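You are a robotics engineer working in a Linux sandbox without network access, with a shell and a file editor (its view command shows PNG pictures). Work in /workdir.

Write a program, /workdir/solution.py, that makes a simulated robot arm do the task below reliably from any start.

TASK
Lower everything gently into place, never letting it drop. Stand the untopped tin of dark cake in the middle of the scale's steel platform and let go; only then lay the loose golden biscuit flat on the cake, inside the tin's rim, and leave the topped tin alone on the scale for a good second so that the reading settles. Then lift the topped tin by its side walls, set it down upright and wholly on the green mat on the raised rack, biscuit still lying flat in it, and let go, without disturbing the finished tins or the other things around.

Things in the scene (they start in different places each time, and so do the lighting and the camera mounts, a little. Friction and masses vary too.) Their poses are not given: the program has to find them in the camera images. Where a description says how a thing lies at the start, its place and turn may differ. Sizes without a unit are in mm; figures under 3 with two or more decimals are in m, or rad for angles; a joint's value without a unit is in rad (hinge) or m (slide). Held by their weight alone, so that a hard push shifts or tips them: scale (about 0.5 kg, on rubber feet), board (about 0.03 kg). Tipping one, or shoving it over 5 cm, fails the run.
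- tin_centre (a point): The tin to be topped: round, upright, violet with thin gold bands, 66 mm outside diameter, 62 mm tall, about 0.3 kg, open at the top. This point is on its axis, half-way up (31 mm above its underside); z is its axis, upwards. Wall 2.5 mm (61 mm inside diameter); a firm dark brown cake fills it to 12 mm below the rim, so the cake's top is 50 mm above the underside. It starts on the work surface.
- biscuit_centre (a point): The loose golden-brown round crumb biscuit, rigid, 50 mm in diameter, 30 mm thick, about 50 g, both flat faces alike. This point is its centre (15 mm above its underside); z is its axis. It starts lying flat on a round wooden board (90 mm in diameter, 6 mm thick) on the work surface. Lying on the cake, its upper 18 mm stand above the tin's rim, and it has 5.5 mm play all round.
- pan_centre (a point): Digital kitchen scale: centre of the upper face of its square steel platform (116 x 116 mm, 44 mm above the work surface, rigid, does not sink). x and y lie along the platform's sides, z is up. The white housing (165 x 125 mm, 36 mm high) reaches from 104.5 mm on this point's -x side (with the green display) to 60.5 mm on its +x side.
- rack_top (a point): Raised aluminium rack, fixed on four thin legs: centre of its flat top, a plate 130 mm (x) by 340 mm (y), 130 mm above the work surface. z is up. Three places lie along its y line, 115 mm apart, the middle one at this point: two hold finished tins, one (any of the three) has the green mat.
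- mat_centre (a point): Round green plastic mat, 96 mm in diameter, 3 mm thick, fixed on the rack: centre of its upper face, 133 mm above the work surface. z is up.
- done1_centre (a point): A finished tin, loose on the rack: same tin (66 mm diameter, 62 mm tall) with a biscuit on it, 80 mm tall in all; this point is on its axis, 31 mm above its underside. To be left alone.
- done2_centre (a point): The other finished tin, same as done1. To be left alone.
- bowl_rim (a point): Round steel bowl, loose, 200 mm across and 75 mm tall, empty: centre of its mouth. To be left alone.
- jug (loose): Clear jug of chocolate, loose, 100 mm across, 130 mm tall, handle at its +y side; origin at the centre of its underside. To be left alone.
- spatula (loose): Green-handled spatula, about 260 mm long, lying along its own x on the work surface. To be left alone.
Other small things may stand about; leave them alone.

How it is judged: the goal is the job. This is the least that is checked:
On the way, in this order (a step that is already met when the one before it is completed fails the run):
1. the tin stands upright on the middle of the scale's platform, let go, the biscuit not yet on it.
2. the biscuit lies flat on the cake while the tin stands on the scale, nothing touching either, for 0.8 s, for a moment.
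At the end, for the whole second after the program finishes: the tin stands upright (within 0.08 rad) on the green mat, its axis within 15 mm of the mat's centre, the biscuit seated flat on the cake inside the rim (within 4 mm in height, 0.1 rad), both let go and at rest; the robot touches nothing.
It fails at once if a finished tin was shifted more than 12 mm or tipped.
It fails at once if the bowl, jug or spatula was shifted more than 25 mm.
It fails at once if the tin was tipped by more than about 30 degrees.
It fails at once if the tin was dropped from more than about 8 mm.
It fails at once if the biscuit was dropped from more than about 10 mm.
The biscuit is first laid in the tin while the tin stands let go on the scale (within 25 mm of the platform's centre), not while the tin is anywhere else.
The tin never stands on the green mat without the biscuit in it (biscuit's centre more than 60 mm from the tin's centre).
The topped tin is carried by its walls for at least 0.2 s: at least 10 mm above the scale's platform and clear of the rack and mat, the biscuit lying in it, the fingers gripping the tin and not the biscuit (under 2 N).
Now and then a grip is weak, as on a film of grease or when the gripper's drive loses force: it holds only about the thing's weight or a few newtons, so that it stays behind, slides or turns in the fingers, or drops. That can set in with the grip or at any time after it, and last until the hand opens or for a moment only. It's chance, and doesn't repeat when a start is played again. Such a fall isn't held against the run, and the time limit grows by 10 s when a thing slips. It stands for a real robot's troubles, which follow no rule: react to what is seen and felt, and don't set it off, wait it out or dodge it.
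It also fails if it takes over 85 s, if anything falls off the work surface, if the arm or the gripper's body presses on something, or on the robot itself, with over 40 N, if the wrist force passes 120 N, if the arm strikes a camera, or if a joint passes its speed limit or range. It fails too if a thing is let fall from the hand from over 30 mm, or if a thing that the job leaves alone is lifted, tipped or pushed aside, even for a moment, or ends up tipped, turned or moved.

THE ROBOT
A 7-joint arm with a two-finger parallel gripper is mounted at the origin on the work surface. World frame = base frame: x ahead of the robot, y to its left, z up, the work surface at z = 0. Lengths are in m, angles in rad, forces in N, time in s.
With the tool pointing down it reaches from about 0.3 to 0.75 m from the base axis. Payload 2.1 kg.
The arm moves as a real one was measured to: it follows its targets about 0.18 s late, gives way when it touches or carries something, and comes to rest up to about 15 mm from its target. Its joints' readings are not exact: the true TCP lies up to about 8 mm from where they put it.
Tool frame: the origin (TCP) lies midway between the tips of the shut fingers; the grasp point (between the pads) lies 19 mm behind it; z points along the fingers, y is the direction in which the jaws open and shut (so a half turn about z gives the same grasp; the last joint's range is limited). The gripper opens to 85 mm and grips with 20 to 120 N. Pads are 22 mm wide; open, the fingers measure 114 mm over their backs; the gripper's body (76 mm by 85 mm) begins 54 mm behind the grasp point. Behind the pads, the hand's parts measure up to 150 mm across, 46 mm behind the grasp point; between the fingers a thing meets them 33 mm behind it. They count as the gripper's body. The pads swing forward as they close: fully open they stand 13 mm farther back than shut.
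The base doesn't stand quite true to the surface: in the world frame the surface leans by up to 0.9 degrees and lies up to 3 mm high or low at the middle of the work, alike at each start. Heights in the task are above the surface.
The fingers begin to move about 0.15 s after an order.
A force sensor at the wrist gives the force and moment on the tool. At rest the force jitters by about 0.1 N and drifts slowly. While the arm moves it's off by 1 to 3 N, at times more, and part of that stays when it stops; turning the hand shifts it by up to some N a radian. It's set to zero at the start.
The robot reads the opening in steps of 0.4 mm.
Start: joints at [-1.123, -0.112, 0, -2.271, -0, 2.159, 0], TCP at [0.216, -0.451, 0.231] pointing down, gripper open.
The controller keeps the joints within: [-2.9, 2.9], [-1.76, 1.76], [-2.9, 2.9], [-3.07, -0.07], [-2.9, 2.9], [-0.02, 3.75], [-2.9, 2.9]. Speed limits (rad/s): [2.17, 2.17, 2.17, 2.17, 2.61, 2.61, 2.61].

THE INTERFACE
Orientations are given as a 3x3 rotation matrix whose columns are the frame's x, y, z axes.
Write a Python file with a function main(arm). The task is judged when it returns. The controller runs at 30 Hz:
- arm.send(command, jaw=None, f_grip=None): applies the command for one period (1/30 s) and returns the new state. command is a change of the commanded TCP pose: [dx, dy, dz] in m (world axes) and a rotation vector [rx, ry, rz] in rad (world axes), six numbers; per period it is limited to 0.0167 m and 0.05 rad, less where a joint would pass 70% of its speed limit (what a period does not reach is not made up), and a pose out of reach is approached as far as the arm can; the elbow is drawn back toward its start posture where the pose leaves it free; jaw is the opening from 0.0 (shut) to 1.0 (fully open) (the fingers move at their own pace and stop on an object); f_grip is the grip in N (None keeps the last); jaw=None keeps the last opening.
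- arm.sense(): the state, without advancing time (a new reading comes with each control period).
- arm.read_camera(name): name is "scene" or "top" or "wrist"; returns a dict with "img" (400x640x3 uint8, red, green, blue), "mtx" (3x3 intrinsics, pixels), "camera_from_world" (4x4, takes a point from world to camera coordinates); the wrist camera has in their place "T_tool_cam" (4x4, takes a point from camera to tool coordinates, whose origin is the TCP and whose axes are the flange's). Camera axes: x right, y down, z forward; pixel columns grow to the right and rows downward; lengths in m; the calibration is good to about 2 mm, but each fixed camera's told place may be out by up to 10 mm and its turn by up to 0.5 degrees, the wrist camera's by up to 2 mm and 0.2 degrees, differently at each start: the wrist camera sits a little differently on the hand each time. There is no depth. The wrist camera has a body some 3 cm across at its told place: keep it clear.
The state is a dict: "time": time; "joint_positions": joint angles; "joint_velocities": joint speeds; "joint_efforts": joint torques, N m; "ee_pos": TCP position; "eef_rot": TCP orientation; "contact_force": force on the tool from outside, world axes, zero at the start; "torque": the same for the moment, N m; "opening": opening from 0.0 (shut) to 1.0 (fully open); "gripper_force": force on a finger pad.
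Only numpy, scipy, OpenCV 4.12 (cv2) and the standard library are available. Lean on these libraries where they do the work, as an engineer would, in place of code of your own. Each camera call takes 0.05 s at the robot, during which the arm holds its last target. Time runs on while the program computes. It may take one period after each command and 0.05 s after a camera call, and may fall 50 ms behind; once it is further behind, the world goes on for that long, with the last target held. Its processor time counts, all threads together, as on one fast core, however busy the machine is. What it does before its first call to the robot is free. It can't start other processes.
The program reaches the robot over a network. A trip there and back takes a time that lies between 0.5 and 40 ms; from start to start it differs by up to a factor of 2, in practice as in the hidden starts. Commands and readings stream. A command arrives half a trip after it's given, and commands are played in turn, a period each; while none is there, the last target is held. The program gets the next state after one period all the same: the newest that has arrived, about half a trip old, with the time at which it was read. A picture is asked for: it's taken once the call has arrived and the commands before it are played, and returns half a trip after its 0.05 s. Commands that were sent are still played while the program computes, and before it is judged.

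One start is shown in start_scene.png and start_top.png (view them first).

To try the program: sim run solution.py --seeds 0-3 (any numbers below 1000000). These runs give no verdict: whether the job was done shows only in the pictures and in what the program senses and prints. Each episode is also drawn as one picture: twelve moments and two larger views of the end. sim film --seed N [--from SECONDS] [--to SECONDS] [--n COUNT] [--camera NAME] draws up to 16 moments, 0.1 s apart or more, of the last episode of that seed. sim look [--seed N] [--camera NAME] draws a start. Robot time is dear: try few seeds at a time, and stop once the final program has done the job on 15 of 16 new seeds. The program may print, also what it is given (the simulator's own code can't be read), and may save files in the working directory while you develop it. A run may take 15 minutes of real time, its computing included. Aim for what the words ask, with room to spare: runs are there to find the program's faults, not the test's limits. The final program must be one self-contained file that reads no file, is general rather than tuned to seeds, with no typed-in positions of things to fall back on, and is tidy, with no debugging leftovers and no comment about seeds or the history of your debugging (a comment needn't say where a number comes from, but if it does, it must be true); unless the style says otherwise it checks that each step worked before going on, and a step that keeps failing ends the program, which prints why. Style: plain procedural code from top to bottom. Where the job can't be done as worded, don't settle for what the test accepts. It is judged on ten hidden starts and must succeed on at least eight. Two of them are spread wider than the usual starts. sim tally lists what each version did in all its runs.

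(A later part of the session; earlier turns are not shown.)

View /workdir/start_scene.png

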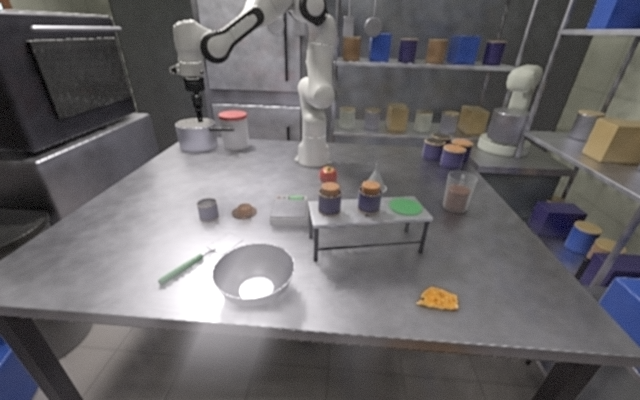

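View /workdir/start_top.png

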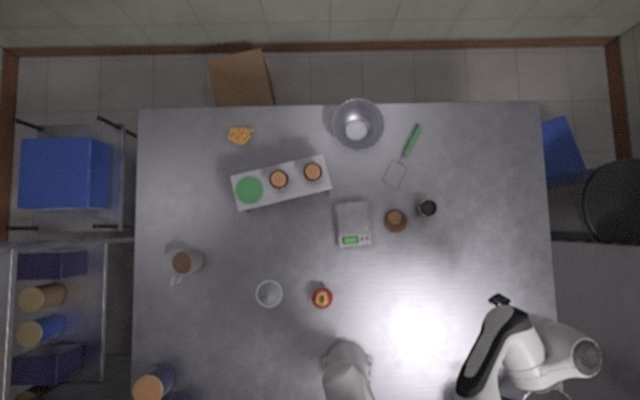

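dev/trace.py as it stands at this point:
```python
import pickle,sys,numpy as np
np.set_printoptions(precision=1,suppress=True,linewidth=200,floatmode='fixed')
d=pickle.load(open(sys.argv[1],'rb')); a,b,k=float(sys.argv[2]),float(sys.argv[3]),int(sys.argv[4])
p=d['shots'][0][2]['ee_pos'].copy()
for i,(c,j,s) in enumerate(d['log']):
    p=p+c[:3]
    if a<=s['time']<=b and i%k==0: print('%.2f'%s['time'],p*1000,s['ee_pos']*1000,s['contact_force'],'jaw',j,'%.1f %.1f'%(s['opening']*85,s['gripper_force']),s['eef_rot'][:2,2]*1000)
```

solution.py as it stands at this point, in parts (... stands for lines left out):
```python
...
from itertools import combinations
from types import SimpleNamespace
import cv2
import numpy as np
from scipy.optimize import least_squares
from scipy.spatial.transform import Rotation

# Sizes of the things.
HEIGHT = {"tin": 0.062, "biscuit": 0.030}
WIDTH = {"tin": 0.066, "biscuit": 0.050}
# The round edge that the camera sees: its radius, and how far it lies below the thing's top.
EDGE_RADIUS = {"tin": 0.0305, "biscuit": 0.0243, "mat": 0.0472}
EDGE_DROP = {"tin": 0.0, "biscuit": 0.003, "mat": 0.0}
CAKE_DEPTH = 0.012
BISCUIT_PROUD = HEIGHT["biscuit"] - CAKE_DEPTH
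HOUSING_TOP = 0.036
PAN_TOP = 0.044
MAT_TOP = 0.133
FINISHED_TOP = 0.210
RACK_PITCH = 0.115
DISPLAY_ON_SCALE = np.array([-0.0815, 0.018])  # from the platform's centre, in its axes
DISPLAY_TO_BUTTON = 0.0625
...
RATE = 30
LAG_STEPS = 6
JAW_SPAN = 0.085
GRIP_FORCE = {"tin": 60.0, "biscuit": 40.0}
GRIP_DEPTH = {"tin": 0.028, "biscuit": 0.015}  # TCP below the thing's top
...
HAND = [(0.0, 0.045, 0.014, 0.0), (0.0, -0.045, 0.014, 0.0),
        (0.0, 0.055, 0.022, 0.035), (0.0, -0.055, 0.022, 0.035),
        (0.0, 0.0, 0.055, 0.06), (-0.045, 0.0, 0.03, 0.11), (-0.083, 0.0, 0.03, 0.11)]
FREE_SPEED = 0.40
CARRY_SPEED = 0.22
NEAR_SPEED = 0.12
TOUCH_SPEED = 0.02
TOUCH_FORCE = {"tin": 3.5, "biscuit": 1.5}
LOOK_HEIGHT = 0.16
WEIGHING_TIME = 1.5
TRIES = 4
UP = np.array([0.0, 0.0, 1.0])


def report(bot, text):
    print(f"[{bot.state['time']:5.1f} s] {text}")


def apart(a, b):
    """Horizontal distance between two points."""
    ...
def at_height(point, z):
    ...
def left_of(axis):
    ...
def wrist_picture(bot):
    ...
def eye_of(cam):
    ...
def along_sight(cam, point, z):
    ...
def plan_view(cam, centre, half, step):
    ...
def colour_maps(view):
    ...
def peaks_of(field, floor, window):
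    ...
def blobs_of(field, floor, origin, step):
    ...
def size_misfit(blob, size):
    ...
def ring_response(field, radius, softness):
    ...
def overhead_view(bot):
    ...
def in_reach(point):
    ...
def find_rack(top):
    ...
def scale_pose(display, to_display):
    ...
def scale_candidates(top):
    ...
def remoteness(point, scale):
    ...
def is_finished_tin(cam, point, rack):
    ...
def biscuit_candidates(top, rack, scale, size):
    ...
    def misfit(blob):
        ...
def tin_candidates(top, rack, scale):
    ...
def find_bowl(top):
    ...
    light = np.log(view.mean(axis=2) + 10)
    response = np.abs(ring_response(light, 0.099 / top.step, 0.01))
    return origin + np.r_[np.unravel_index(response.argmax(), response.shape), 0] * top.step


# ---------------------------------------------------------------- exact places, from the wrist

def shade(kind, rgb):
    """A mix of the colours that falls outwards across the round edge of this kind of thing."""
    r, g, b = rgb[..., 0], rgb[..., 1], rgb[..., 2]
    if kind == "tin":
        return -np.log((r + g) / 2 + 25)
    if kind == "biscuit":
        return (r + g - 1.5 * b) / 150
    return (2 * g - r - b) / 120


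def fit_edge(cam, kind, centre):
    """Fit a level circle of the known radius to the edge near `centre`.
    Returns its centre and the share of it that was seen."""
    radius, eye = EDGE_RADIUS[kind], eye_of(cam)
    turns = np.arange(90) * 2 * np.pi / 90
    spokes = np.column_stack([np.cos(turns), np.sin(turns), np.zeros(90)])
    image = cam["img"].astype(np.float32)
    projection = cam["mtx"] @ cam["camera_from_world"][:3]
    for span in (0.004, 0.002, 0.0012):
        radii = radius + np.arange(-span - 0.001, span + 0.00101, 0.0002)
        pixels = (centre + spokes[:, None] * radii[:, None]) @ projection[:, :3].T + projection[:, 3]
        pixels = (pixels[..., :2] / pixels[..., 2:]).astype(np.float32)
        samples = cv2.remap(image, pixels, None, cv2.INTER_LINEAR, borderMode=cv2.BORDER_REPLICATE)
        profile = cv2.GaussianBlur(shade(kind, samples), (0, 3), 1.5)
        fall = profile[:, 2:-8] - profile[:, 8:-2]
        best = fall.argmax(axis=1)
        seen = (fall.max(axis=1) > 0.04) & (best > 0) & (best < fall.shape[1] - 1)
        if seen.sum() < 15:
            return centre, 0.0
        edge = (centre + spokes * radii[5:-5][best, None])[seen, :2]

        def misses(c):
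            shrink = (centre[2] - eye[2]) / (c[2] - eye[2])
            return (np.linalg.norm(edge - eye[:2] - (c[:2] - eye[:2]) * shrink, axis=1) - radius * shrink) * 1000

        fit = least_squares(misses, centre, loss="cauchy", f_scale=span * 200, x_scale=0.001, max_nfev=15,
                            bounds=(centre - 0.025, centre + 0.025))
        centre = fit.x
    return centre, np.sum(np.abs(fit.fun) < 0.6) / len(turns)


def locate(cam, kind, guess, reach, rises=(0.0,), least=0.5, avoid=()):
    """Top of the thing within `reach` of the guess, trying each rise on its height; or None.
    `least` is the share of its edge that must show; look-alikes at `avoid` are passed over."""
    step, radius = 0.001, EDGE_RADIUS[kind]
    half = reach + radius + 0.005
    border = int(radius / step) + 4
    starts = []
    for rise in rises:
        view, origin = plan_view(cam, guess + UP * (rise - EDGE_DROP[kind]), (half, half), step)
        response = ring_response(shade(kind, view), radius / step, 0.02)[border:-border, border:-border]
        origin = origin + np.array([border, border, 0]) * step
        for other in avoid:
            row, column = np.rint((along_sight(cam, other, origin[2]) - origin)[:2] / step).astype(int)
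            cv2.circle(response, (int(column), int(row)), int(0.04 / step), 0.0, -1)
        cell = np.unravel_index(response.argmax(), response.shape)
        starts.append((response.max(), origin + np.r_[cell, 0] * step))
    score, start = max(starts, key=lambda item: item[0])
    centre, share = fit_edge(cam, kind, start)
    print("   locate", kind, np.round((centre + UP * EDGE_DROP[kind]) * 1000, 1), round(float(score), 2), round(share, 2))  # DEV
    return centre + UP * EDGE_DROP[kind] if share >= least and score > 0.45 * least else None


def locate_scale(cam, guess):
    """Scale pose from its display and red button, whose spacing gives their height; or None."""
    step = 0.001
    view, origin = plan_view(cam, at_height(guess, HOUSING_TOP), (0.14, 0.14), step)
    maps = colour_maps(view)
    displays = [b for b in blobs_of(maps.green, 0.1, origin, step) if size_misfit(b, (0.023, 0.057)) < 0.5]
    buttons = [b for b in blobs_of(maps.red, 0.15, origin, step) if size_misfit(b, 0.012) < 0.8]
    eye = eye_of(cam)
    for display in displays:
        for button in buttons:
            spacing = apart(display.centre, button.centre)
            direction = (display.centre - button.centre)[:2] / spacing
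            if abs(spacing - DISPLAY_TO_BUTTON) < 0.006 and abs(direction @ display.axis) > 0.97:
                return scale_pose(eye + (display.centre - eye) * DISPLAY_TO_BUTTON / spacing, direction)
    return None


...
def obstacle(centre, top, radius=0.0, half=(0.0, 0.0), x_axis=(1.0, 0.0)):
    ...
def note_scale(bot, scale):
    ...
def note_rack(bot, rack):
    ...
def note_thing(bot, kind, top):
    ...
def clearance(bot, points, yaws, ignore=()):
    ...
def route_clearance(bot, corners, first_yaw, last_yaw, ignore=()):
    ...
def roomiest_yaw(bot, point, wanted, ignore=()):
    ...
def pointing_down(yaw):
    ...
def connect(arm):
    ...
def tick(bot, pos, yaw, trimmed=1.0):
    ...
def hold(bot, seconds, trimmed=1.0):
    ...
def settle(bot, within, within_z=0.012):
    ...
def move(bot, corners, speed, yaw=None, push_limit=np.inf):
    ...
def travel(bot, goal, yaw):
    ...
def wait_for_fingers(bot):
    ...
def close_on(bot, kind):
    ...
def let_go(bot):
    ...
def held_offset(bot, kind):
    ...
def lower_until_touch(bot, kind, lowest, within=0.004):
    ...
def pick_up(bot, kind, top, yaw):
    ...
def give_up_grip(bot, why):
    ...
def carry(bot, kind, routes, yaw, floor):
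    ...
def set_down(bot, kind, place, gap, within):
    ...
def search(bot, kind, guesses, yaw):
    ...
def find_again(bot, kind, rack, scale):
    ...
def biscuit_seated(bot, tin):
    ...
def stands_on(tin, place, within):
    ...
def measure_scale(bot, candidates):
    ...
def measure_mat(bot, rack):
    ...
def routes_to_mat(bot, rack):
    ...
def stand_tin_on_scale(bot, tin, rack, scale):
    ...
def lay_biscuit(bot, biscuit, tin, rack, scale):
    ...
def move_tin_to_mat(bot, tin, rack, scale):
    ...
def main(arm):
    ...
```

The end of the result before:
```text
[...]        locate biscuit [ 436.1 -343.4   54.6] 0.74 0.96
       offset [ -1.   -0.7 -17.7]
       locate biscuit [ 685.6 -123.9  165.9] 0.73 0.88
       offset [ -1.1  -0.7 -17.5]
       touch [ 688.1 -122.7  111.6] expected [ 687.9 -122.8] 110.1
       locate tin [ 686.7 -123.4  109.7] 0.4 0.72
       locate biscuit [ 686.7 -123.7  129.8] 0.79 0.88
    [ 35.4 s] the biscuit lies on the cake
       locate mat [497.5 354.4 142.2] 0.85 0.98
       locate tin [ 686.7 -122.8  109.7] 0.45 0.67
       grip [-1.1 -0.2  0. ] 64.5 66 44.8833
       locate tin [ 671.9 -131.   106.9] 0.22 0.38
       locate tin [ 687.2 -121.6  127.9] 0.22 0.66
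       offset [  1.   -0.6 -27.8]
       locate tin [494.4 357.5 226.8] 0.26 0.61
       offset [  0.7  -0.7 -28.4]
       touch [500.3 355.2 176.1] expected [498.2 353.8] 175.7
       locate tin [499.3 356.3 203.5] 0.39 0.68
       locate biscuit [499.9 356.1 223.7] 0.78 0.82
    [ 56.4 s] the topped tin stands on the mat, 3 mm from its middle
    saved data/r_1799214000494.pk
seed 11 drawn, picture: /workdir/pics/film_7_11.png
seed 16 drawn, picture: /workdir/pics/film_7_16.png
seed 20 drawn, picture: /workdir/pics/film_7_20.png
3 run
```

```bash
cd /workdir; python3 - <<'E'
import pickle,cv2,numpy as np
ims=[]
for f,ts in [('4016357',[55.5,57.3,61]),('4008729',[23,24,25,33,38.5,43]),('4000494',[45,24.7,47])]:
    d=pickle.load(open(f'data/r_179921{f}.pk','rb')); S=[x for x in d['shots'] if x[0]=='wrist']
    print([round(x[2]['time'],1) for x in S])
    for t in ts:
        n,c,s=min(S,key=lambda x:abs(x[2]['time']-t))
        im=cv2.resize(c['img'][100:400,160:480,::-1],None,fx=1.5,fy=1.5); cv2.putText(im,'%.1f'%s['time'],(5,20),0,0.6,(0,0,255),2); ims.append(im)
cv2.imwrite('w.png',np.vstack([np.hstack(ims[i:i+4]) for i in range(0,12,4)]))
E
python3 dev/trace.py data/r_1799214008729.pk 22.8 27 3; python3 dev/trace.py data/r_1799214008729.pk 38 42 4
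```

View /workdir/w.png

```text
[2.8, 4.7, 6.5, 9.1, 10.4, 13.1, 17.4, 19.1, 20.9, 23.3, 24.5, 27.4, 33.1, 33.2, 36.3, 40.4, 44.0, 45.4, 49.8, 54.0, 55.4, 61.4, 61.5, 64.2, 65.7, 65.8, 65.9]
[2.7, 5.0, 6.7, 9.3, 10.6, 13.0, 17.2, 19.6, 21.3, 23.8, 24.9, 28.5, 29.6, 32.5, 33.6, 37.2, 43.1, 43.1, 45.8, 48.8, 51.1, 52.3, 57.1, 61.5, 61.6]
[3.1, 4.9, 6.2, 9.7, 11.0, 14.2, 18.5, 20.5, 22.2, 24.7, 25.9, 29.5, 35.4, 35.4, 38.5, 42.2, 44.9, 46.2, 51.9, 56.3, 56.4]
22.81 [ 388.1 -406.8   12.6] [ 381.2 -398.7   15.9] [3.1 3.5 0.1] jaw 1.0 84.8 0.0 [-3.5  8.2]
22.91 [ 388.2 -407.1   12.7] [ 381.7 -399.2   15.2] [ 3.1  3.5 -0.3] jaw 1.0 84.8 0.0 [-2.1  7.0]
23.01 [ 388.2 -407.1   12.8] [ 382.3 -399.7   15.4] [2.9 3.5 0.3] jaw 0.669683257918552 84.8 0.0 [-0.5  5.7]
23.11 [ 388.2 -407.1   12.8] [ 382.7 -400.0   15.7] [ 2.8  3.3 -0.0] jaw 0.6316742081447964 83.6 0.0 [0.7 4.9]
23.21 [ 388.2 -407.1   12.8] [ 382.9 -400.1   15.8] [2.9 3.6 0.5] jaw 0.5936651583710407 70.5 0.0 [1.3 4.9]
23.31 [ 388.2 -407.1   12.8] [ 382.9 -400.1   15.8] [2.9 3.5 0.4] jaw 0.5556561085972851 56.1 0.0 [1.6 5.2]
23.41 [ 388.2 -407.1   12.8] [ 383.1 -400.1   15.9] [1.9 4.3 3.8] jaw 0.5176470588235295 49.0 18.0 [2.2 5.3]
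23.51 [ 388.2 -407.1   12.8] [ 383.6 -400.6   16.3] [ 3.0  3.4 -0.2] jaw 0.0 48.2 41.2 [3.4 4.6]
23.61 [ 388.2 -407.1   12.8] [ 383.6 -400.6   16.2] [3.2 3.4 0.1] jaw 0.0 48.2 41.2 [3.7 5.0]
23.71 [ 388.2 -407.1   12.8] [ 383.6 -400.6   16.2] [3.3 3.2 0.2] jaw 0.0 48.6 22.1 [4.0 5.2]
23.86 [ 387.5 -406.9   14.1] [ 383.7 -400.4   16.1] [ 3.3  3.3 -0.1] jaw 0.0 49.4 9.1 [4.2 5.8]
23.96 [ 386.8 -406.8   17.1] [ 383.7 -400.4   16.1] [ 3.3  3.4 -0.0] jaw 0.0 49.4 9.0 [4.2 5.8]
24.06 [ 386.2 -406.6   21.4] [ 383.7 -400.4   16.1] [3.2 3.4 0.1] jaw 0.0 49.4 9.0 [4.2 5.8]
24.16 [ 385.6 -406.5   26.7] [ 383.9 -400.6   16.3] [3.1 3.4 0.1] jaw 0.0 49.4 9.0 [4.6 5.4]
24.26 [ 385.2 -406.3   31.6] [ 384.6 -401.3   17.9] [ 3.2  3.5 -0.1] jaw 0.0 49.4 9.0 [6.7 3.4]
24.36 [ 384.8 -406.1   35.8] [ 386.0 -402.7   21.4] [3.3 3.5 0.5] jaw 0.0 49.4 9.0 [11.1 -0.9]
24.46 [ 384.0 -405.6   38.4] [ 387.0 -403.6   26.0] [ 2.7  3.5 -0.5] jaw 0.0 49.4 9.0 [14.1 -3.5]
24.56 [ 383.0 -404.9   39.8] [ 387.5 -403.8   30.4] [ 2.8  3.6 -0.7] jaw 0.0 49.4 9.0 [15.0 -3.6]
24.66 [ 381.9 -404.1   40.1] [ 387.4 -403.6   33.7] [3.0 3.5 0.5] jaw 0.0 49.4 9.0 [14.3 -2.8]
24.76 [ 380.8 -403.4   40.1] [ 387.0 -403.3   35.5] [ 3.3  3.6 -0.0] jaw 0.0 49.4 9.0 [12.3 -1.6]
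24.86 [ 379.8 -402.7   40.1] [ 386.5 -402.8   35.9] [3.1 3.4 0.2] jaw 0.0 49.4 9.0 [ 9.8 -0.4]
25.01 [ 378.9 -402.2   40.1] [ 385.7 -402.3   35.6] [ 2.9  3.3 -0.6] jaw 0.0 49.4 9.0 [6.6 1.1]
25.11 [ 378.2 -401.8   40.1] [ 385.4 -402.1   35.5] [ 2.9  3.4 -0.3] jaw 0.0 49.4 9.0 [5.2 1.5]
25.21 [ 377.5 -401.3   38.1] [ 385.1 -402.0   35.4] [ 3.1  3.4 -0.2] jaw 0.0 49.4 9.0 [3.9 1.5]
25.31 [ 376.8 -400.9   36.1] [ 385.0 -402.0   35.3] [ 3.0  3.4 -0.2] jaw 0.0 49.4 9.0 [3.0 1.2]
25.41 [ 376.1 -400.4   34.1] [ 384.6 -401.8   35.1] [ 2.7  2.9 -0.2] jaw 0.0 49.4 9.0 [1.9 1.3]
25.51 [ 375.6 -400.1   32.1] [ 383.6 -400.9   34.2] [ 3.2  3.2 -0.4] jaw 0.0 49.4 9.0 [-0.2  2.4]
25.61 [ 375.4 -400.0   30.1] [ 382.4 -399.8   33.2] [2.9 3.4 0.1] jaw 0.0 49.4 9.0 [-2.6  4.2]
25.71 [ 375.4 -400.2   28.1] [ 381.2 -398.7   32.1] [3.0 3.3 0.2] jaw 0.0 49.4 9.0 [-4.9  5.9]
25.81 [ 375.6 -400.5   26.1] [ 380.3 -397.7   31.3] [ 2.5  3.4 -0.3] jaw 0.0 49.4 9.0 [-6.8  7.4]
25.91 [ 376.0 -401.0   24.1] [ 379.6 -397.2   30.5] [ 2.8  3.4 -0.1] jaw 0.0 49.4 9.0 [-8.0  8.3]
26.01 [ 376.5 -401.5   22.1] [ 379.4 -397.2   29.3] [ 3.2  3.4 -0.1] jaw 0.0 49.4 9.0 [-7.7  7.5]
26.11 [ 376.9 -402.0   20.1] [ 379.5 -397.7   27.6] [ 2.9  3.5 -0.2] jaw 0.0 49.4 9.0 [-6.7  6.0]
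26.21 [ 377.4 -402.5   18.1] [ 379.6 -398.1   25.5] [ 3.2  3.4 -0.2] jaw 0.0 49.4 9.0 [-5.7  4.4]
26.31 [ 377.9 -402.8   16.1] [ 379.7 -398.4   23.2] [ 3.4  3.3 -0.1] jaw 0.0 49.4 9.0 [-4.8  3.0]
26.41 [ 378.3 -403.1   14.1] [ 379.8 -398.7   21.0] [ 2.8  3.8 -0.7] jaw 0.0 49.4 9.0 [-4.1  1.9]
26.51 [ 378.7 -403.4   12.1] [ 379.8 -398.8   18.9] [ 2.7  3.6 -0.3] jaw 0.0 49.4 9.0 [-3.5  0.9]
26.61 [ 379.1 -403.6   10.1] [ 379.9 -399.0   16.9] [ 2.7  3.8 -0.3] jaw 0.0 49.4 9.0 [-3.1  0.1]
26.71 [ 379.2 -403.7    9.5] [ 379.9 -399.1   15.1] [3.0 3.9 0.9] jaw 1.0 49.4 9.0 [-2.6 -0.6]
26.81 [ 379.2 -403.7    9.5] [ 379.9 -399.1   14.1] [3.7 3.6 0.7] jaw 1.0 50.6 0.0 [-2.3 -1.1]
26.91 [ 379.2 -403.7    9.5] [ 379.9 -399.2   13.5] [3.8 3.6 0.4] jaw 1.0 64.5 0.0 [-2.1 -1.4]
38.00 [ 625.8 -152.5  145.9] [ 621.4 -148.3  146.6] [ 3.0  2.9 -0.4] jaw 0.0 48.2 41.2 [-1.3 -4.2]
38.13 [ 625.8 -152.2  143.2] [ 621.2 -148.7  146.4] [ 2.9  3.3 -0.3] jaw 0.0 48.2 41.2 [-1.8 -5.6]
38.27 [ 625.8 -151.9  140.6] [ 620.8 -148.9  145.0] [ 2.6  2.9 -0.6] jaw 0.0 48.2 41.2 [-4.3 -6.3]
38.40 [ 626.0 -151.5  139.8] [ 620.1 -148.8  142.6] [ 2.8  3.4 -0.2] jaw 0.0 48.2 41.2 [-8.1 -6.4]
38.53 [ 626.3 -151.1  139.0] [ 619.5 -148.8  140.8] [ 2.9  3.3 -0.2] jaw 0.0 48.2 41.2 [-11.2  -6.7]
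38.67 [ 626.8 -150.7  138.2] [ 619.3 -148.8  140.0] [ 3.0  3.6 -0.4] jaw 0.0 48.2 41.2 [-12.5  -7.2]
38.80 [ 627.3 -150.3  137.4] [ 619.2 -148.9  139.8] [ 3.0  3.4 -0.5] jaw 0.0 48.2 41.2 [-12.8  -7.9]
38.93 [ 627.8 -149.9  136.6] [ 619.8 -149.1  139.5] [ 2.8  3.3 -0.6] jaw 0.0 48.2 41.2 [-11.0  -9.0]
39.07 [ 628.1 -149.4  135.8] [ 620.7 -149.4  138.9] [ 3.1  3.6 -0.3] jaw 0.0 48.2 41.2 [-8.5 -9.9]
39.20 [ 628.1 -148.8  135.0] [ 621.4 -149.6  138.1] [ 2.7  3.6 -0.1] jaw 0.0 48.2 41.2 [ -6.4 -10.6]
39.33 [ 628.0 -148.2  134.2] [ 622.1 -149.3  137.3] [ 2.9  3.7 -0.1] jaw 0.0 48.2 41.2 [-4.6 -9.3]
39.47 [ 627.7 -147.7  133.4] [ 622.6 -148.9  136.6] [ 3.1  3.4 -0.1] jaw 0.0 48.2 41.2 [-3.0 -7.0]
39.60 [ 627.2 -147.4  132.6] [ 623.0 -148.5  136.0] [ 2.7  3.2 -0.2] jaw 0.0 48.2 41.2 [-1.9 -4.9]
39.73 [ 626.7 -147.1  131.8] [ 623.3 -148.2  135.4] [ 2.8  3.3 -0.3] jaw 0.0 48.2 41.2 [-1.1 -3.4]
39.87 [ 626.1 -146.9  131.0] [ 623.4 -148.0  134.8] [ 3.0  3.3 -0.3] jaw 0.0 48.2 41.2 [-0.7 -2.3]
40.00 [ 625.4 -146.8  130.2] [ 623.6 -147.9  134.2] [ 3.1  3.6 -0.4] jaw 0.0 48.2 41.2 [-0.5 -1.7]
40.13 [ 624.7 -146.7  129.4] [ 623.7 -147.8  133.5] [ 3.2  3.4 -0.1] jaw 0.0 48.2 41.2 [-0.4 -1.4]
40.27 [ 624.0 -146.6  128.6] [ 623.8 -147.8  132.9] [ 3.0  3.4 -0.1] jaw 0.0 48.2 41.2 [-0.3 -1.3]
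40.40 [ 623.3 -146.5  125.9] [ 623.8 -147.7  132.2] [3.2 3.1 0.2] jaw 0.0 48.2 41.2 [-0.2 -1.2]
40.53 [ 622.6 -146.4  123.2] [ 623.4 -147.6  130.4] [ 3.4  3.0 -0.6] jaw 0.0 48.2 41.2 [-0.1 -1.2]
40.67 [ 622.1 -146.4  120.6] [ 622.8 -147.4  127.7] [ 3.8  3.5 -0.3] jaw 0.0 48.2 41.2 [-0.4 -1.1]
40.80 [ 621.7 -146.4  117.9] [ 622.2 -147.3  124.7] [ 3.0  2.9 -0.3] jaw 0.0 48.2 41.2 [-0.7 -1.1]
40.93 [ 621.5 -146.4  115.2] [ 621.8 -147.2  121.9] [ 3.5  3.7 -0.6] jaw 0.0 48.2 41.2 [-0.7 -0.9]
41.07 [ 621.4 -146.5  112.6] [ 621.5 -147.2  119.3] [ 3.0  3.4 -0.4] jaw 0.0 48.2 41.2 [-0.5 -0.6]
41.20 [ 621.3 -146.5  109.9] [ 621.3 -147.3  116.7] [ 2.6  3.2 -0.8] jaw 0.0 48.2 41.2 [-0.3 -0.3]
41.33 [ 621.3 -146.5  109.2] [ 621.2 -147.3  114.1] [ 2.5  3.4 -0.1] jaw 1.0 48.2 41.2 [-0.2 -0.0]
41.47 [ 621.3 -146.5  109.2] [ 621.2 -147.4  112.4] [2.6 3.4 0.1] jaw 1.0 58.5 0.0 [-0.3  0.1]
41.60 [ 621.3 -146.5  109.2] [ 621.3 -147.4  112.3] [2.7 3.4 0.2] jaw 1.0 77.2 0.0 [0.3 0.0]
41.73 [ 621.3 -146.5  109.2] [ 621.4 -147.4  112.3] [2.7 3.3 0.5] jaw 1.0 84.8 0.0 [0.5 0.0]
41.87 [ 621.3 -146.5  109.2] [ 621.4 -147.4  112.3] [ 2.9  3.3 -0.0] jaw 1.0 84.8 0.0 [0.5 0.0]
42.00 [ 621.1 -146.6  117.2] [ 621.4 -147.4  112.3] [ 2.8  3.3 -0.0] jaw 1.0 84.8 0.0 [0.5 0.0]
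```

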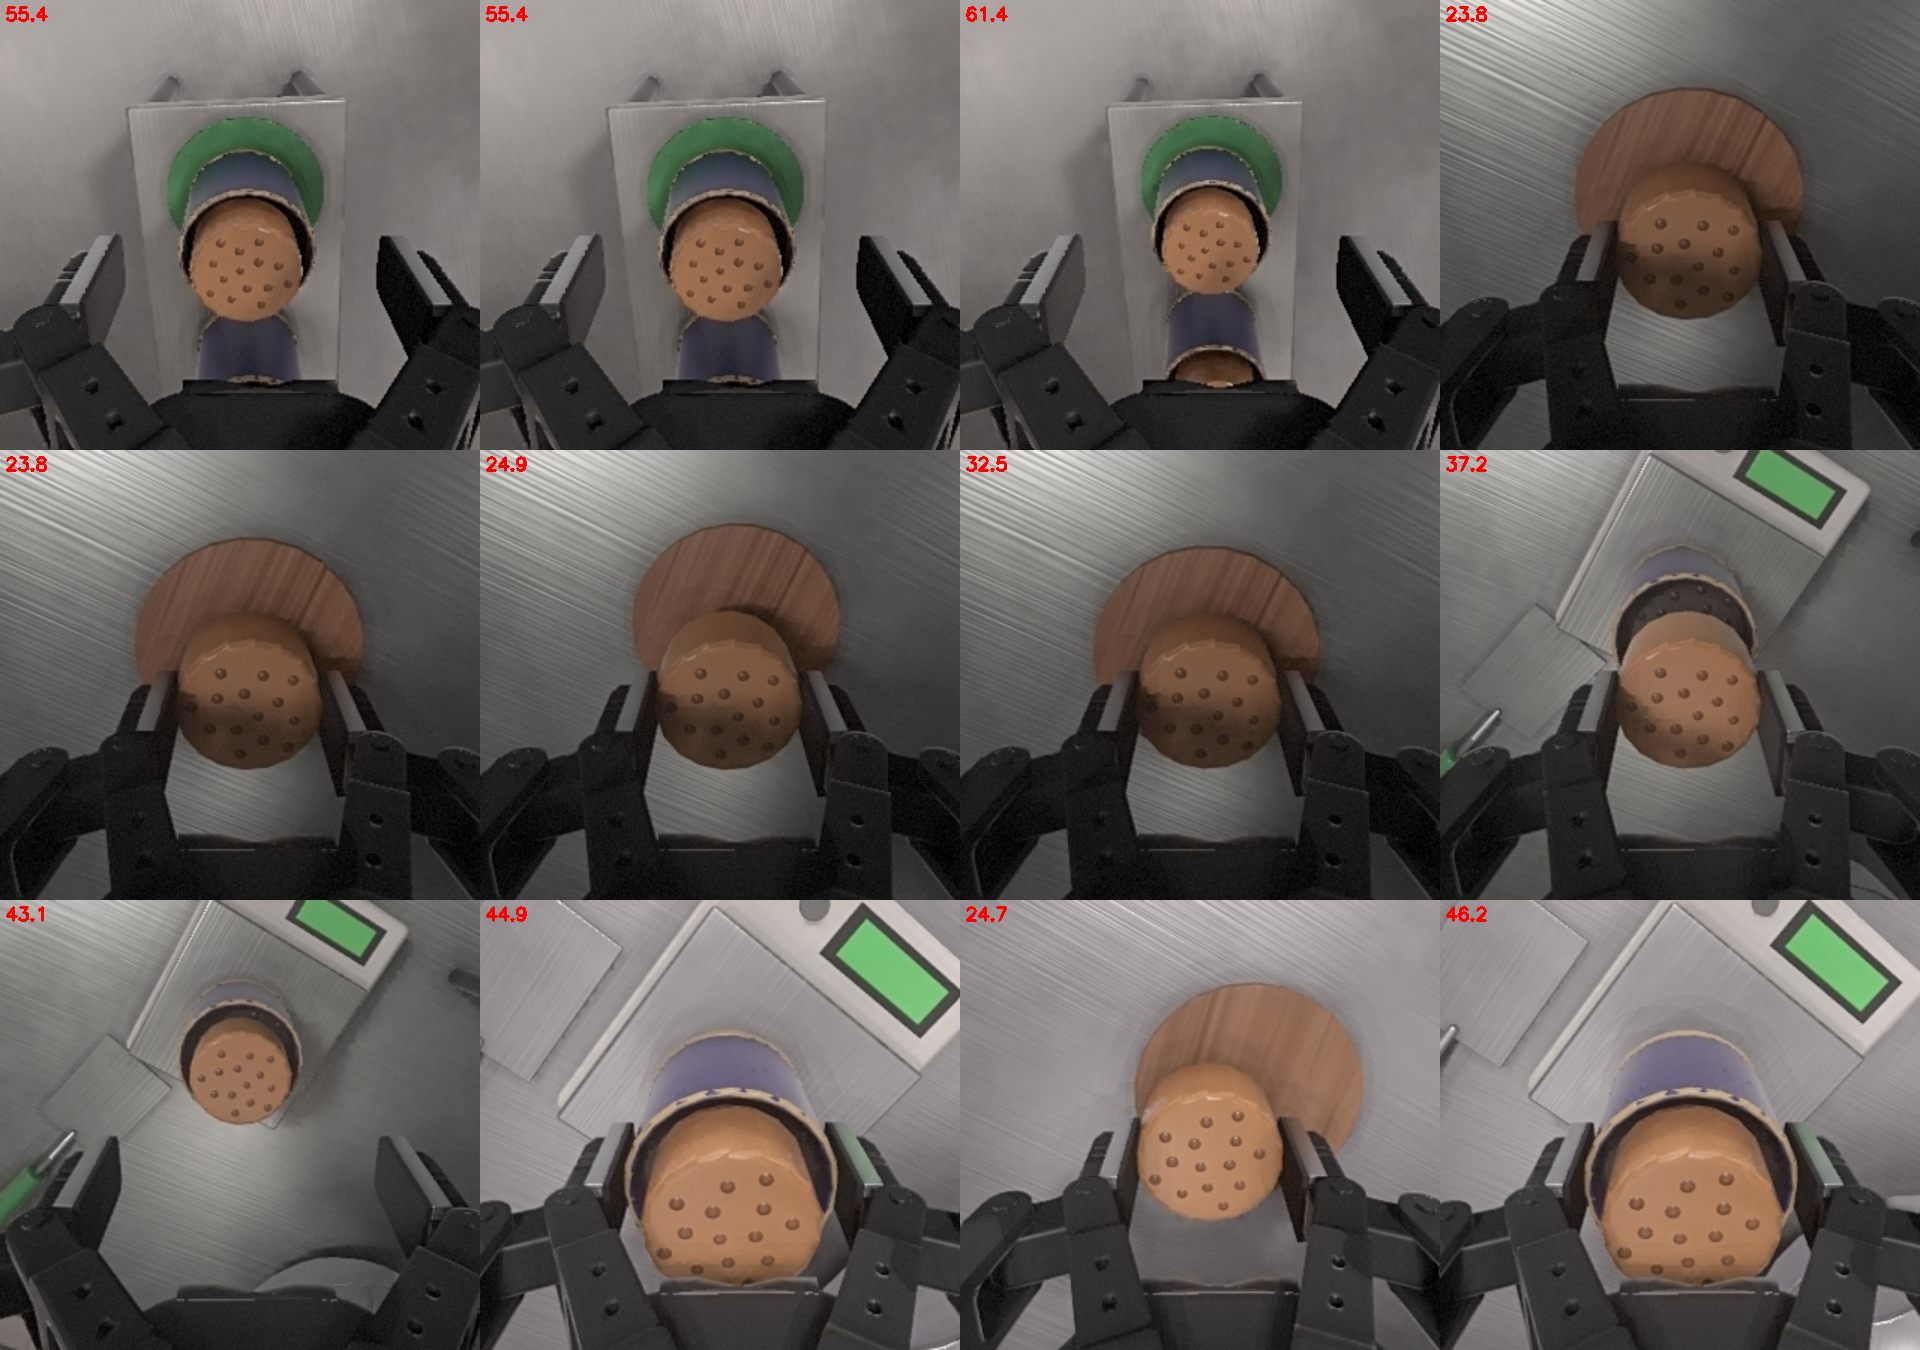

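```bash
cd /workdir; cat > dev/ed.py <<'E'
s=open('/workdir/solution.py').read()
def rep(a,b):
    global s
    assert s.count(a)==1,(s.count(a),a); s=s.replace(a,b)
def between(a,b,new):
    global s
    i=s.index(a); j=s.index(b,i) if b else len(s); s=s[:i]+new+s[j:]
def save(): open('/workdir/solution.py','w').write(s)
E
cd dev; python3 - <<'E'
from ed import *
between("def shade","def fit_edge",'''def shade(kind, rgb):
    """A mix of the colours that falls outwards across the round edge of this kind of thing."""
    r, g, b = (np.log(rgb[..., channel] + 15) for channel in range(3))
    if kind == "tin":
        return -(r + g) / 2
    if kind == "biscuit":
        return np.clip((r - b - 0.1) / 0.35, 0, 1) * (g - 3.0)
    return 2 * g - r - b


def sample(cam, points):
    """The picture's colours at a 2-D array of world points."""
    projection = cam["mtx"] @ cam["camera_from_world"][:3]
    pixels = points @ projection[:, :3].T + projection[:, 3]
    pixels = (pixels[..., :2] / pixels[..., 2:]).astype(np.float32)
    return cv2.remap(cam["img"], pixels, None, cv2.INTER_LINEAR,
                     borderMode=cv2.BORDER_REPLICATE).astype(np.float32)


def looks_like(cam, kind, centre):
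    """Whether the colours in and round a fitted circle suit this kind of thing."""
    radius = EDGE_RADIUS[kind]
    inside = sample(cam, centre + SPOKES[:, None] * np.linspace(0.2, 0.8, 4)[:, None] * radius)
    r, g, b = np.log(np.median(inside, axis=(0, 1)) + 15)
    if kind == "mat":
        return g - max(r, b) > 0.1
    if kind == "biscuit":
        return r - b > 0.25 and r - g > 0.1
    rim = np.log(sample(cam, centre + SPOKES[:, None] * (radius + 0.0013)) + 15)
    gold = np.median(rim[..., 0] - rim[..., 2])
    print("      look", round(g - r, 2), round(r - b, 2), round(gold, 2), round(np.median(rim[..., 0]) - r, 2))  # DEV2
    return g - r < 0.08 and gold > 0.05 and np.median(rim[..., 0]) - r > 0.2


''')
rep('''    turns = np.arange(90) * 2 * np.pi / 90
    spokes = np.column_stack([np.cos(turns), np.sin(turns), np.zeros(90)])
    image = cam["img"].astype(np.float32)
    projection = cam["mtx"] @ cam["camera_from_world"][:3]
''','')
between("        pixels = (centre + spokes","        fall =",'''        samples = sample(cam, centre + SPOKES[:, None] * radii[:, None])
        profile = cv2.GaussianBlur(shade(kind, samples), (0, 3), 1.5)
''')
rep("(centre + spokes * radii","(centre + SPOKES * radii"); rep("/ len(turns)\n","/ len(SPOKES)\n")
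rep("UP = np.array([0.0, 0.0, 1.0])\n","UP = np.array([0.0, 0.0, 1.0])\nSPOKES = np.array([[np.cos(a), np.sin(a), 0.0] for a in np.radians(np.arange(0, 360, 4))])\n")
between("def locate(cam","def locate_scale",'''def locate(cam, kind, guess, reach, rises=(0.0,), least=0.6, avoid=()):
    """Top of the thing within `reach` of the guess, trying each rise on its height; or None.
    `least` is the share of its edge that must show; look-alikes at `avoid` are passed over."""
    step, radius = 0.001, EDGE_RADIUS[kind]
    half = reach + radius + 0.005
    border = int(radius / step) + 4
    starts = []
    for rise in rises:
        view, origin = plan_view(cam, guess + UP * (rise - EDGE_DROP[kind]), (half, half), step)
        response = ring_response(shade(kind, view), radius / step, 0.02)[border:-border, border:-border]
        starts += [(response[cell], origin + np.r_[np.add(cell, border), 0] * step)
                   for cell in peaks_of(response, 0.3, 15)[:3]]
    starts = [start for _, start in sorted(starts, key=lambda item: -item[0])
              if all(apart(along_sight(cam, start, other[2]), other) > 0.04 for other in avoid)]
    fits = [fit_edge(cam, kind, start) for start in starts[:5]]
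    fits = [(centre, share) for centre, share in fits if share >= least and looks_like(cam, kind, centre)]
    if not fits:
        print("   locate", kind, None, len(starts))  # DEV
        return None
    centre, share = max(fits, key=lambda fit: fit[1])
    print("   locate", kind, np.round((centre + UP * EDGE_DROP[kind]) * 1000, 1), round(share, 2))  # DEV
    return centre + UP * EDGE_DROP[kind]


def locate_rim_round(cam, biscuit):
    """Rim of the tin in which this biscuit lies, from the part that it leaves in view; or None."""
    under = biscuit - UP * BISCUIT_PROUD
    view, origin = plan_view(cam, under, (0.05, 0.05), 0.001)
    response = ring_response(shade("tin", view), EDGE_RADIUS["tin"] / 0.001, 0.02)[40:61, 40:61]
    start = origin + np.r_[np.add(np.unravel_index(response.argmax(), response.shape), 40), 0] * 0.001
    rim, share = fit_edge(cam, "tin", start)
    print("   rim", np.round(rim * 1000, 1), round(share, 2), np.round((biscuit - rim) * 1000, 1))  # DEV
    return rim if share >= 0.4 and np.linalg.norm(rim - under) < 0.02 else None


''')
rep('"biscuit": 0.003,','"biscuit": 0.0,')
save()
E
cd ..; cat > dev/replay.py <<'E'
import sys; sys.path.insert(0,'/workdir')
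from solution import *
import pickle,glob,time
for f in sys.argv[1:]:
    d=pickle.load(open(f,'rb')); print(f)
    for n,c,s in d['shots']:
        if n!='wrist': continue
        bot=SimpleNamespace(arm=SimpleNamespace(read_camera=lambda n:c,sense=lambda:s))
        cam=wrist_picture(bot); p=s['ee_pos']; print('t %.1f'%s['time'],np.round(p*1000,1),round(s['opening']*85))
        for kind in ('tin','biscuit'):
            lv=np.arange(max(HEIGHT[kind],p[2]-0.16),p[2]+0.055,0.01)
            r=locate(cam,kind,at_height(p,0),0.05,lv)
            if kind=='biscuit' and r is not None and r[2]>0.1 and s['opening']>0.65: locate_rim_round(cam,r)
E
python3 dev/replay.py data/r_* | grep -v None | awk '/^t |^data/{printf "\n"} {printf "%s ", $0}' | sed 's/locate//g; s/  */ /g; s/\(look [^l]*\)\(look [^lt]*\)*/\1/'
```

```text

data/r_1799213680166.pk 
t 3.2 [615.8 1.6 160.6] 85 
t 5.2 [ 509.9 -221.8 140.6] 85 look -0.07 0.1 0.12 0.71 tin [ 513.8 -250.6 60.9] 1.0 
t 7.0 [ 515. -251.2 75.3] 85 look -0.07 0.11 0.15 0.88 tin [ 512.8 -250.3 60.5] 0.98 
t 9.9 [ 515. -251.4 32.4] 85 look -0.08 0.11 0.18 0.79 tin [ 512.7 -249.8 60.6] 0.92 
t 10.5 [ 514.7 -251.3 33.8] 64 look -0.09 0.11 0.18 0.78 tin [ 513.7 -252.6 60.6] 0.94 
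t 11.7 [ 514.3 -251.2 45.3] 64 look -0.06 0.09 0.18 0.79 tin [ 513.3 -252.5 72.3] 0.99 
t 14.9 [628.4 -10.5 99.5] 64 look -0.07 0.1 0.19 0.74 tin [627.4 -11.9 126.5] 0.9 
t 17.4 [630. -9.3 86.5] 64 look -0.08 0.12 0.19 0.77 tin [629. -10.6 113.4] 0.9 
t 20.5 [626.2 -9.1 148.5] 85 look -0.07 0.1 0.14 0.75 tin [630.3 -11. 109.6] 1.0 
t 22.3 [ 620.1 -310.2 141. ] 85 look -0.27 0.47 0.08 -0.02 t [ 596.3 -351.3 131.3] 0.89 rim [ 607.4 -351.4 94.5] 0.66 [-11.1 0.1 36.8] 
t 23.8 [ 633.2 -331.1 48.9] 85 biscuit [ 629.6 -330.3 34.1] 0.79 
t 26.0 [ 630.5 -329.1 16. ] 85 look -0.29 0.53 0.07 -0.04 biscuit [ 629. -329.7 34.2] 0.81 
t 26.6 [ 629.2 -328.8 17.6] 48 biscuit [ 629. -329.7 34.8] 0.83 
t 27.5 [ 632.5 -330.4 28.6] 48 biscuit [ 632.1 -331.3 45.8] 0.84 
t 30.6 [629. -8.4 147. ] 48 look -0.26 0.5 0.2 0.06 biscuit [628.8 -9.8 164.5] 0.84 
t 33.1 [631.3 -12.3 130.5] 48 biscuit [630.6 -13.6 148.3] 0.84 
t 37.0 [628.9 -11.1 175.3] 85 look -0.29 0.57 0.18 -0.06 t [632.6 -12.9 128.3] 0.89 rim [630.5 -11.5 109.9] 0.69 [ 2.1 -1.4 18.5] 
t 38.8 [599.9 211.1 261.5] 85 look 0.33 -0.01 0.04 0.34 
t 41.4 [631.1 -11.7 122. ] 85 look -0.3 0.57 0.22 -0.12 t [632.9 -12.4 127.7] 0.91 rim [630.5 -10.8 110.2] 0.63 [ 2.3 -1.6 17.5] 
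t 44.3 [630.7 -9.6 82.1] 85 look -0.3 0.58 0.26 -0.33 biscuit [632.5 -11.6 126.2] 0.71 rim [629.7 -10.5 110.2] 0.66 [ 2.8 -1.1 16.1] 
t 44.9 [631.3 -9.1 83.2] 64 look -0.3 0.57 0.28 -0.31 biscuit [632.9 -11.4 126.3] 0.73 rim [630. -10.8 111.1] 0.6 [ 2.9 -0.6 15.2] 
t 46.1 [630.5 -11. 94.5] 64 biscuit [632.5 -13. 137.4] 0.71 rim [629.4 -12.4 122.6] 0.62 [ 3.1 -0.6 14.8] 
t 49.1 [617. 191.1 191.2] 64 biscuit [619.7 192.9 234. ] 0.73 rim [617.8 190.1 218.6] 0.64 [ 1.8 2.7 15.5] 
t 51.5 [618.1 194.5 179.8] 64 biscuit [620.8 195.9 222.7] 0.74 rim [618.9 193.3 207.1] 0.62 [ 1.9 2.6 15.6] 
t 55.2 [616.6 194. 241.9] 85 look -0.07 0.22 0.05 0.54 t [618.8 193.9 222. ] 0.72 rim [617.2 192.8 202.3] 0.68 [ 1.6 1.1 19.7] 
data/r_1799214000494.pk 
t 3.1 [ 682. -124.2 160.3] 85 
t 4.9 [ 579. -413.7 160.4] 85 look -0.07 0.09 0.11 0.69 tin [ 580.7 -410.8 59.9] 1.0 
t 6.2 [ 587.1 -413.8 72.1] 85 look -0.07 0.08 0.15 0.7 tin [ 580.1 -410.2 59.7] 0.99 
t 9.7 [ 582.4 -411.5 32.2] 65 look -0.07 0.09 0.18 0.43 tin [ 581.4 -411.2 60.6] 0.93 
t 11.0 [ 582.4 -412. 50.3] 64 look -0.07 0.09 0.18 0.48 tin [ 581.6 -411.6 78.4] 0.96 
t 14.2 [ 680.3 -120.1 106.5] 64 look -0.08 0.08 0.17 0.64 tin [ 679.4 -120.1 134.8] 0.9 
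t 18.5 [ 687.7 -122.6 145.8] 85 look -0.07 0.09 0.13 0.7 tin [ 686.7 -122.7 109.4] 1.0 
t 20.5 [ 425.7 -324.1 158.4] 85 look -0.27 0.46 0.07 -0.03 t [ 391.6 -349.8 136.9] 0.88 rim [ 399.5 -344.8 97.5] 0.81 [-7.9 -5. 39.3] 
t 22.2 [ 434. -341.9 54.2] 85 look -0.27 0.46 0.05 -0.06 t [ 432.7 -341.6 33.3] 0.91 
t 24.7 [ 434.8 -341.8 17.5] 48 biscuit [ 433.2 -342. 33.2] 0.94 
t 25.9 [ 437.4 -343.6 36.9] 48 biscuit [ 435.6 -343.9 52.8] 0.91 
t 29.5 [ 686.8 -123.9 148.4] 48 look -0.27 0.5 0.18 -0.03 t [ 685.5 -123.9 163.9] 0.8 
t 35.4 [ 684.3 -122.5 178.7] 85 look -0.27 0.52 0.17 -0.08 t [ 685.5 -124. 130.8] 0.7 rim [ 686.8 -123.3 109.5] 0.72 [-1.2 -0.7 21.2] 
t 35.4 [ 684.1 -122.4 178.8] 85 look -0.27 0.51 0.17 -0.07 t [ 685.6 -124.1 130.7] 0.68 rim [ 686.8 -123.4 109.9] 0.74 [-1.2 -0.7 20.9] 
t 38.5 [487.4 349.8 260.1] 85 look 0.35 -0.04 0.05 0.32 t [453.8 408.6 202.6] 0.8 rim [445.1 438.4 160.1] 0.68 [ 8.7 -29.7 42.5] 
t 42.2 [ 690.2 -122.3 124.4] 85 look -0.28 0.53 0.2 -0.04 t [ 686.3 -123.4 128.3] 0.86 rim [ 686.8 -122.7 109.5] 0.68 [-0.5 -0.7 18.8] 
t 44.9 [ 685.6 -123. 81.8] 64 biscuit [ 685.7 -122.6 103.2] 0.6 rim [ 675.6 -126.4 86.2] 0.42 [10.1 3.8 17. ] 
t 46.2 [ 686.7 -122.6 100. ] 64 
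t 51.9 [495.1 356.9 198.3] 64 look 0.12 -0.02 0.05 0.37 
t 56.3 [494.5 350.6 242.7] 85 look 0.03 0.16 0.05 0.21 tin [497.9 323.3 228.1] 0.69 biscuit [499.9 355.5 222.4] 0.86 rim [499.3 356.4 203.4] 0.68 [ 0.5 -0.9 19. ] 
t 56.4 [494.3 350.5 242.9] 85 look 0.01 0.18 0.05 0.19 tin [498. 323.2 228.2] 0.7 biscuit [500.2 355.9 222.2] 0.86 rim [499.4 356.4 203.7] 0.72 [ 0.7 -0.6 18.5] 
data/r_1799214008729.pk 
t 2.7 [ 601. -151.5 160.7] 85 
t 5.0 [ 546.8 -264.6 157.7] 85 look -0.07 0.08 0.12 0.76 tin [ 563.5 -272.3 61.5] 1.0 
t 6.7 [ 563.7 -273.1 77.5] 85 look -0.09 0.1 0.15 0.84 tin [ 563.7 -272.1 61.7] 1.0 
t 9.3 [ 565.2 -272.6 34.2] 64 look -0.09 0.11 0.18 0.45 tin [ 565.1 -272.2 62.2] 1.0 
t 10.6 [ 566.3 -273.4 52.6] 64 look -0.11 0.12 0.18 0.46 tin [ 566. -272.9 80.6] 0.96 
t 13.0 [ 612.4 -148.8 109. ] 64 look -0.06 0.07 0.17 0.47 tin [ 612.5 -148.5 136.7] 0.86 
t 17.2 [ 613.4 -147.7 143.6] 85 look -0.06 0.07 0.14 0.55 tin [ 617.4 -149.4 108.9] 0.96 
t 19.6 [ 366.3 -383.9 158.8] 85 look -0.27 0.43 0.07 -0.07 t [ 339.6 -413.7 137.2] 1.0 rim [ 349.9 -410.6 98. ] 0.9 [-10.4 -3.2 39.1] 
t 21.3 [ 381.5 -401.5 50.1] 85 look -0.29 0.48 0.06 -0.15 t [ 381.4 -400.4 31.2] 0.84 
t 23.8 [ 383.6 -400.5 16.2] 49 biscuit [ 382.1 -401. 31.2] 0.92 
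t 24.9 [ 386.2 -402.6 35.7] 49 biscuit [ 384.7 -403. 50.7] 0.96 
t 28.5 [ 382.5 -400.4 79.3] 85 look -0.27 0.46 0.06 -0.12 biscuit [ 346.3 -421. 100.8] 1.0 rim [ 354.5 -415.7 72.5] 0.79 [-8.3 -5.3 28.3] 
t 29.6 [ 378.4 -400.9 49.1] 85 look -0.29 0.49 0.06 -0.12 biscuit [ 345.4 -421.6 87.4] 0.89 
t 32.5 [ 380.2 -401. 17.4] 48 biscuit [ 379.5 -401. 30.8] 0.91 
t 33.6 [ 381.2 -401.7 37.7] 48 biscuit [ 380.6 -401.6 51. ] 0.91 
t 37.2 [ 617.1 -150.1 148.3] 48 look -0.26 0.5 0.19 -0.0 t [ 615.9 -150.2 162.2] 0.88 
t 43.1 [ 617.7 -147. 182.3] 85 look -0.28 0.52 0.16 -0.08 t [ 619.9 -148.1 125.7] 0.77 rim [ 617.5 -150. 110.1] 0.7 [ 2.4 1.9 15.5] 
t 43.1 [ 617.5 -146.9 182.4] 85 look -0.28 0.51 0.16 -0.08 t [ 620. -148.2 125.9] 0.77 rim [ 617.8 -149.9 109.7] 0.67 [ 2.2 1.7 16.2] 
t 45.8 [474.3 144.9 260.1] 85 look 0.34 -0.04 0.03 0.36 
t 48.8 [ 618.3 -149.5 124.3] 85 look -0.28 0.52 0.21 -0.11 t [ 619.7 -147.8 126. ] 0.86 rim [ 617.8 -149.2 108.6] 0.61 [ 1.9 1.5 17.5] 
t 51.1 [ 618.6 -148.5 79.9] 64 biscuit [ 620.1 -147.1 124.5] 0.71 rim [ 617.6 -148.9 108.5] 0.63 [ 2.4 1.7 16.1] 
t 52.3 [ 617.4 -149.2 98.9] 64 biscuit [ 618.8 -147.7 143.5] 0.72 rim [ 616.4 -149.4 127.6] 0.62 [ 2.4 1.8 16. ] 
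t 57.1 [485.3 147.8 195.2] 64 look 0.09 -0.08 0.04 0.4 t [484.7 149.2 240.7] 0.7 rim [484.9 146.9 223.8] 0.68 [-0.2 2.3 16.9] 
t 61.5 [482.8 146.3 236.6] 85 look -0.04 0.24 0.04 0.21 t [488.1 149.9 219.8] 0.71 rim [488.5 148.1 200.7] 0.67 [-0.5 1.8 19. ] 
t 61.6 [482.6 146.2 236.8] 85 look -0.03 0.23 0.04 0.21 t [488.4 149.8 219.9] 0.8 rim [488.6 148.1 200.9] 0.67 [-0.2 1.7 19. ] 
data/r_1799214016357.pk 
t 2.8 [ 663.2 -224.1 160.5] 85 
t 4.7 [ 458. -270.7 157.5] 85 look -0.09 0.12 0.11 0.76 tin [ 470.6 -276.1 58.4] 1.0 
t 6.5 [ 471.2 -275.2 75.7] 85 look -0.08 0.11 0.15 0.79 tin [ 471.4 -275.6 58.5] 0.92 
t 9.1 [ 473.3 -276.1 30.8] 63 look -0.09 0.11 0.19 0.61 tin [ 471.7 -275.2 59.1] 0.91 
t 10.4 [ 474. -277. 49.9] 63 look -0.09 0.1 0.19 0.58 tin [ 472.3 -276. 78.3] 0.91 
t 13.1 [ 677.9 -230.3 105.1] 63 look -0.09 0.1 0.18 0.66 tin [ 676.1 -229.9 133.4] 0.87 
t 17.4 [ 678.8 -228.7 141.7] 85 look -0.1 0.11 0.13 0.79 tin [ 681.2 -229.7 106. ] 0.93 
t 19.1 [ 529.9 -379.2 158.2] 85 look -0.31 0.56 0.1 -0.08 t [ 503.4 -408.1 138.6] 0.97 rim [ 512.6 -407. 107.6] 0.5 [-9.3 -1.1 31. ] 
t 20.9 [ 543.6 -412.3 53.2] 85 biscuit [ 508. -421.6 89.5] 0.88 
t 23.3 [ 544.7 -412.3 19.4] 48 biscuit [ 542.9 -412.2 33. ] 0.87 
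t 24.5 [ 547.8 -414.4 37.8] 48 biscuit [ 545.8 -414.3 51.5] 0.88 
t 27.4 [ 680.3 -230.5 145.6] 48 look -0.28 0.54 0.2 -0.04 t [ 678.9 -230.2 158.7] 0.84 
t 33.1 [ 678.3 -230.2 177.9] 85 look -0.3 0.55 0.18 -0.16 t [ 660.9 -240.9 163.2] 0.84 rim [ 672.3 -232.5 141.3] 0.26 [-11.4 -8.4 21.9] 
t 33.2 [ 678.2 -230.1 178.1] 85 look -0.29 0.55 0.17 -0.16 t [ 661. -240.9 163.6] 0.8 rim [ 673.3 -234.1 143.3] 0.24 [-12.3 -6.8 20.3] 
t 36.3 [374.1 205.4 257.9] 85 look 0.37 -0.04 0.06 0.35 
t 40.4 [ 688.3 -230.4 120.5] 85 look -0.3 0.57 0.22 -0.03 t [ 679.9 -231.9 125.5] 0.83 rim [ 681.7 -230.3 106.7] 0.66 [-1.8 -1.6 18.8] 
t 44.0 [ 684. -230.7 79.2] 63 biscuit [ 681.1 -231.3 123.8] 0.77 rim [ 679. -235.1 100.2] 0.27 [ 2.1 3.8 23.6] 
t 45.4 [ 683.9 -231.3 97.4] 63 biscuit [ 681.5 -231.8 141.9] 0.76 rim [ 679.7 -235.2 117.5] 0.31 [ 1.8 3.4 24.4] 
t 49.8 [388.5 198.3 193.6] 63 biscuit [386.9 192.5 241.7] 0.63 rim [387.5 197.9 222. ] 0.64 [-0.6 -5.4 19.6] 
t 54.0 [390.1 200.8 233.5] 85 look 0.05 0.17 0.06 0.28 tin [383.1 170.7 220.8] 0.63 biscuit [385.7 180.6 243.4] 0.77 rim [383.1 170.8 220.9] 0.6 [ 2.6 9.8 22.6] 
t 55.4 [382.7 170.4 238.4] 85 look 0.0 0.07 0.06 0.31 tin [380.4 160. 223. ] 0.67 biscuit [390.1 198.4 218.4] 0.68 rim [389.7 202.2 197.8] 0.66 [ 0.4 -3.8 20.5] 
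t 61.4 [385.2 161.4 268.1] 85 look 0.02 0.03 0.06 0.36 tin [381.1 156. 233.7] 0.8 biscuit [391.5 198.1 219.5] 0.8 rim [391.4 203.6 194. ] 0.68 [ 0.1 -5.5 25.5] 
t 61.5 [384.9 161.3 268. ] 85 look 0.01 0.04 0.06 0.35 tin [381.1 156. 233.8] 0.72 biscuit [391.6 198.4 219.1] 0.81 rim [391.4 202.7 196.7] 0.67 [ 0.3 -4.3 22.4] 
t 64.2 [415.8 290. 184.5] 85 look -0.29 0.53 0.26 -0.03 
t 65.7 [406.9 282.7 259. ] 85 look -0.3 0.56 0.19 -0.1 t [409.9 280.4 249.9] 0.71 rim [404.3 281.6 226.1] 0.3 [ 5.6 -1.2 23.9] 
t 65.8 [406.7 282.6 259.2] 85 look -0.29 0.55 0.19 -0.1 t [409.9 280.4 250. ] 0.72 rim [404.1 281.7 226.1] 0.32 [ 5.8 -1.3 23.9] 
t 65.9 [406.7 282.6 259.9] 85 look -0.29 0.55 0.19 -0.08 t [410. 280.4 250.4] 0.73 rim [405.2 277.5 233. ] 0.33 [ 4.8 2.9 17.5]
```

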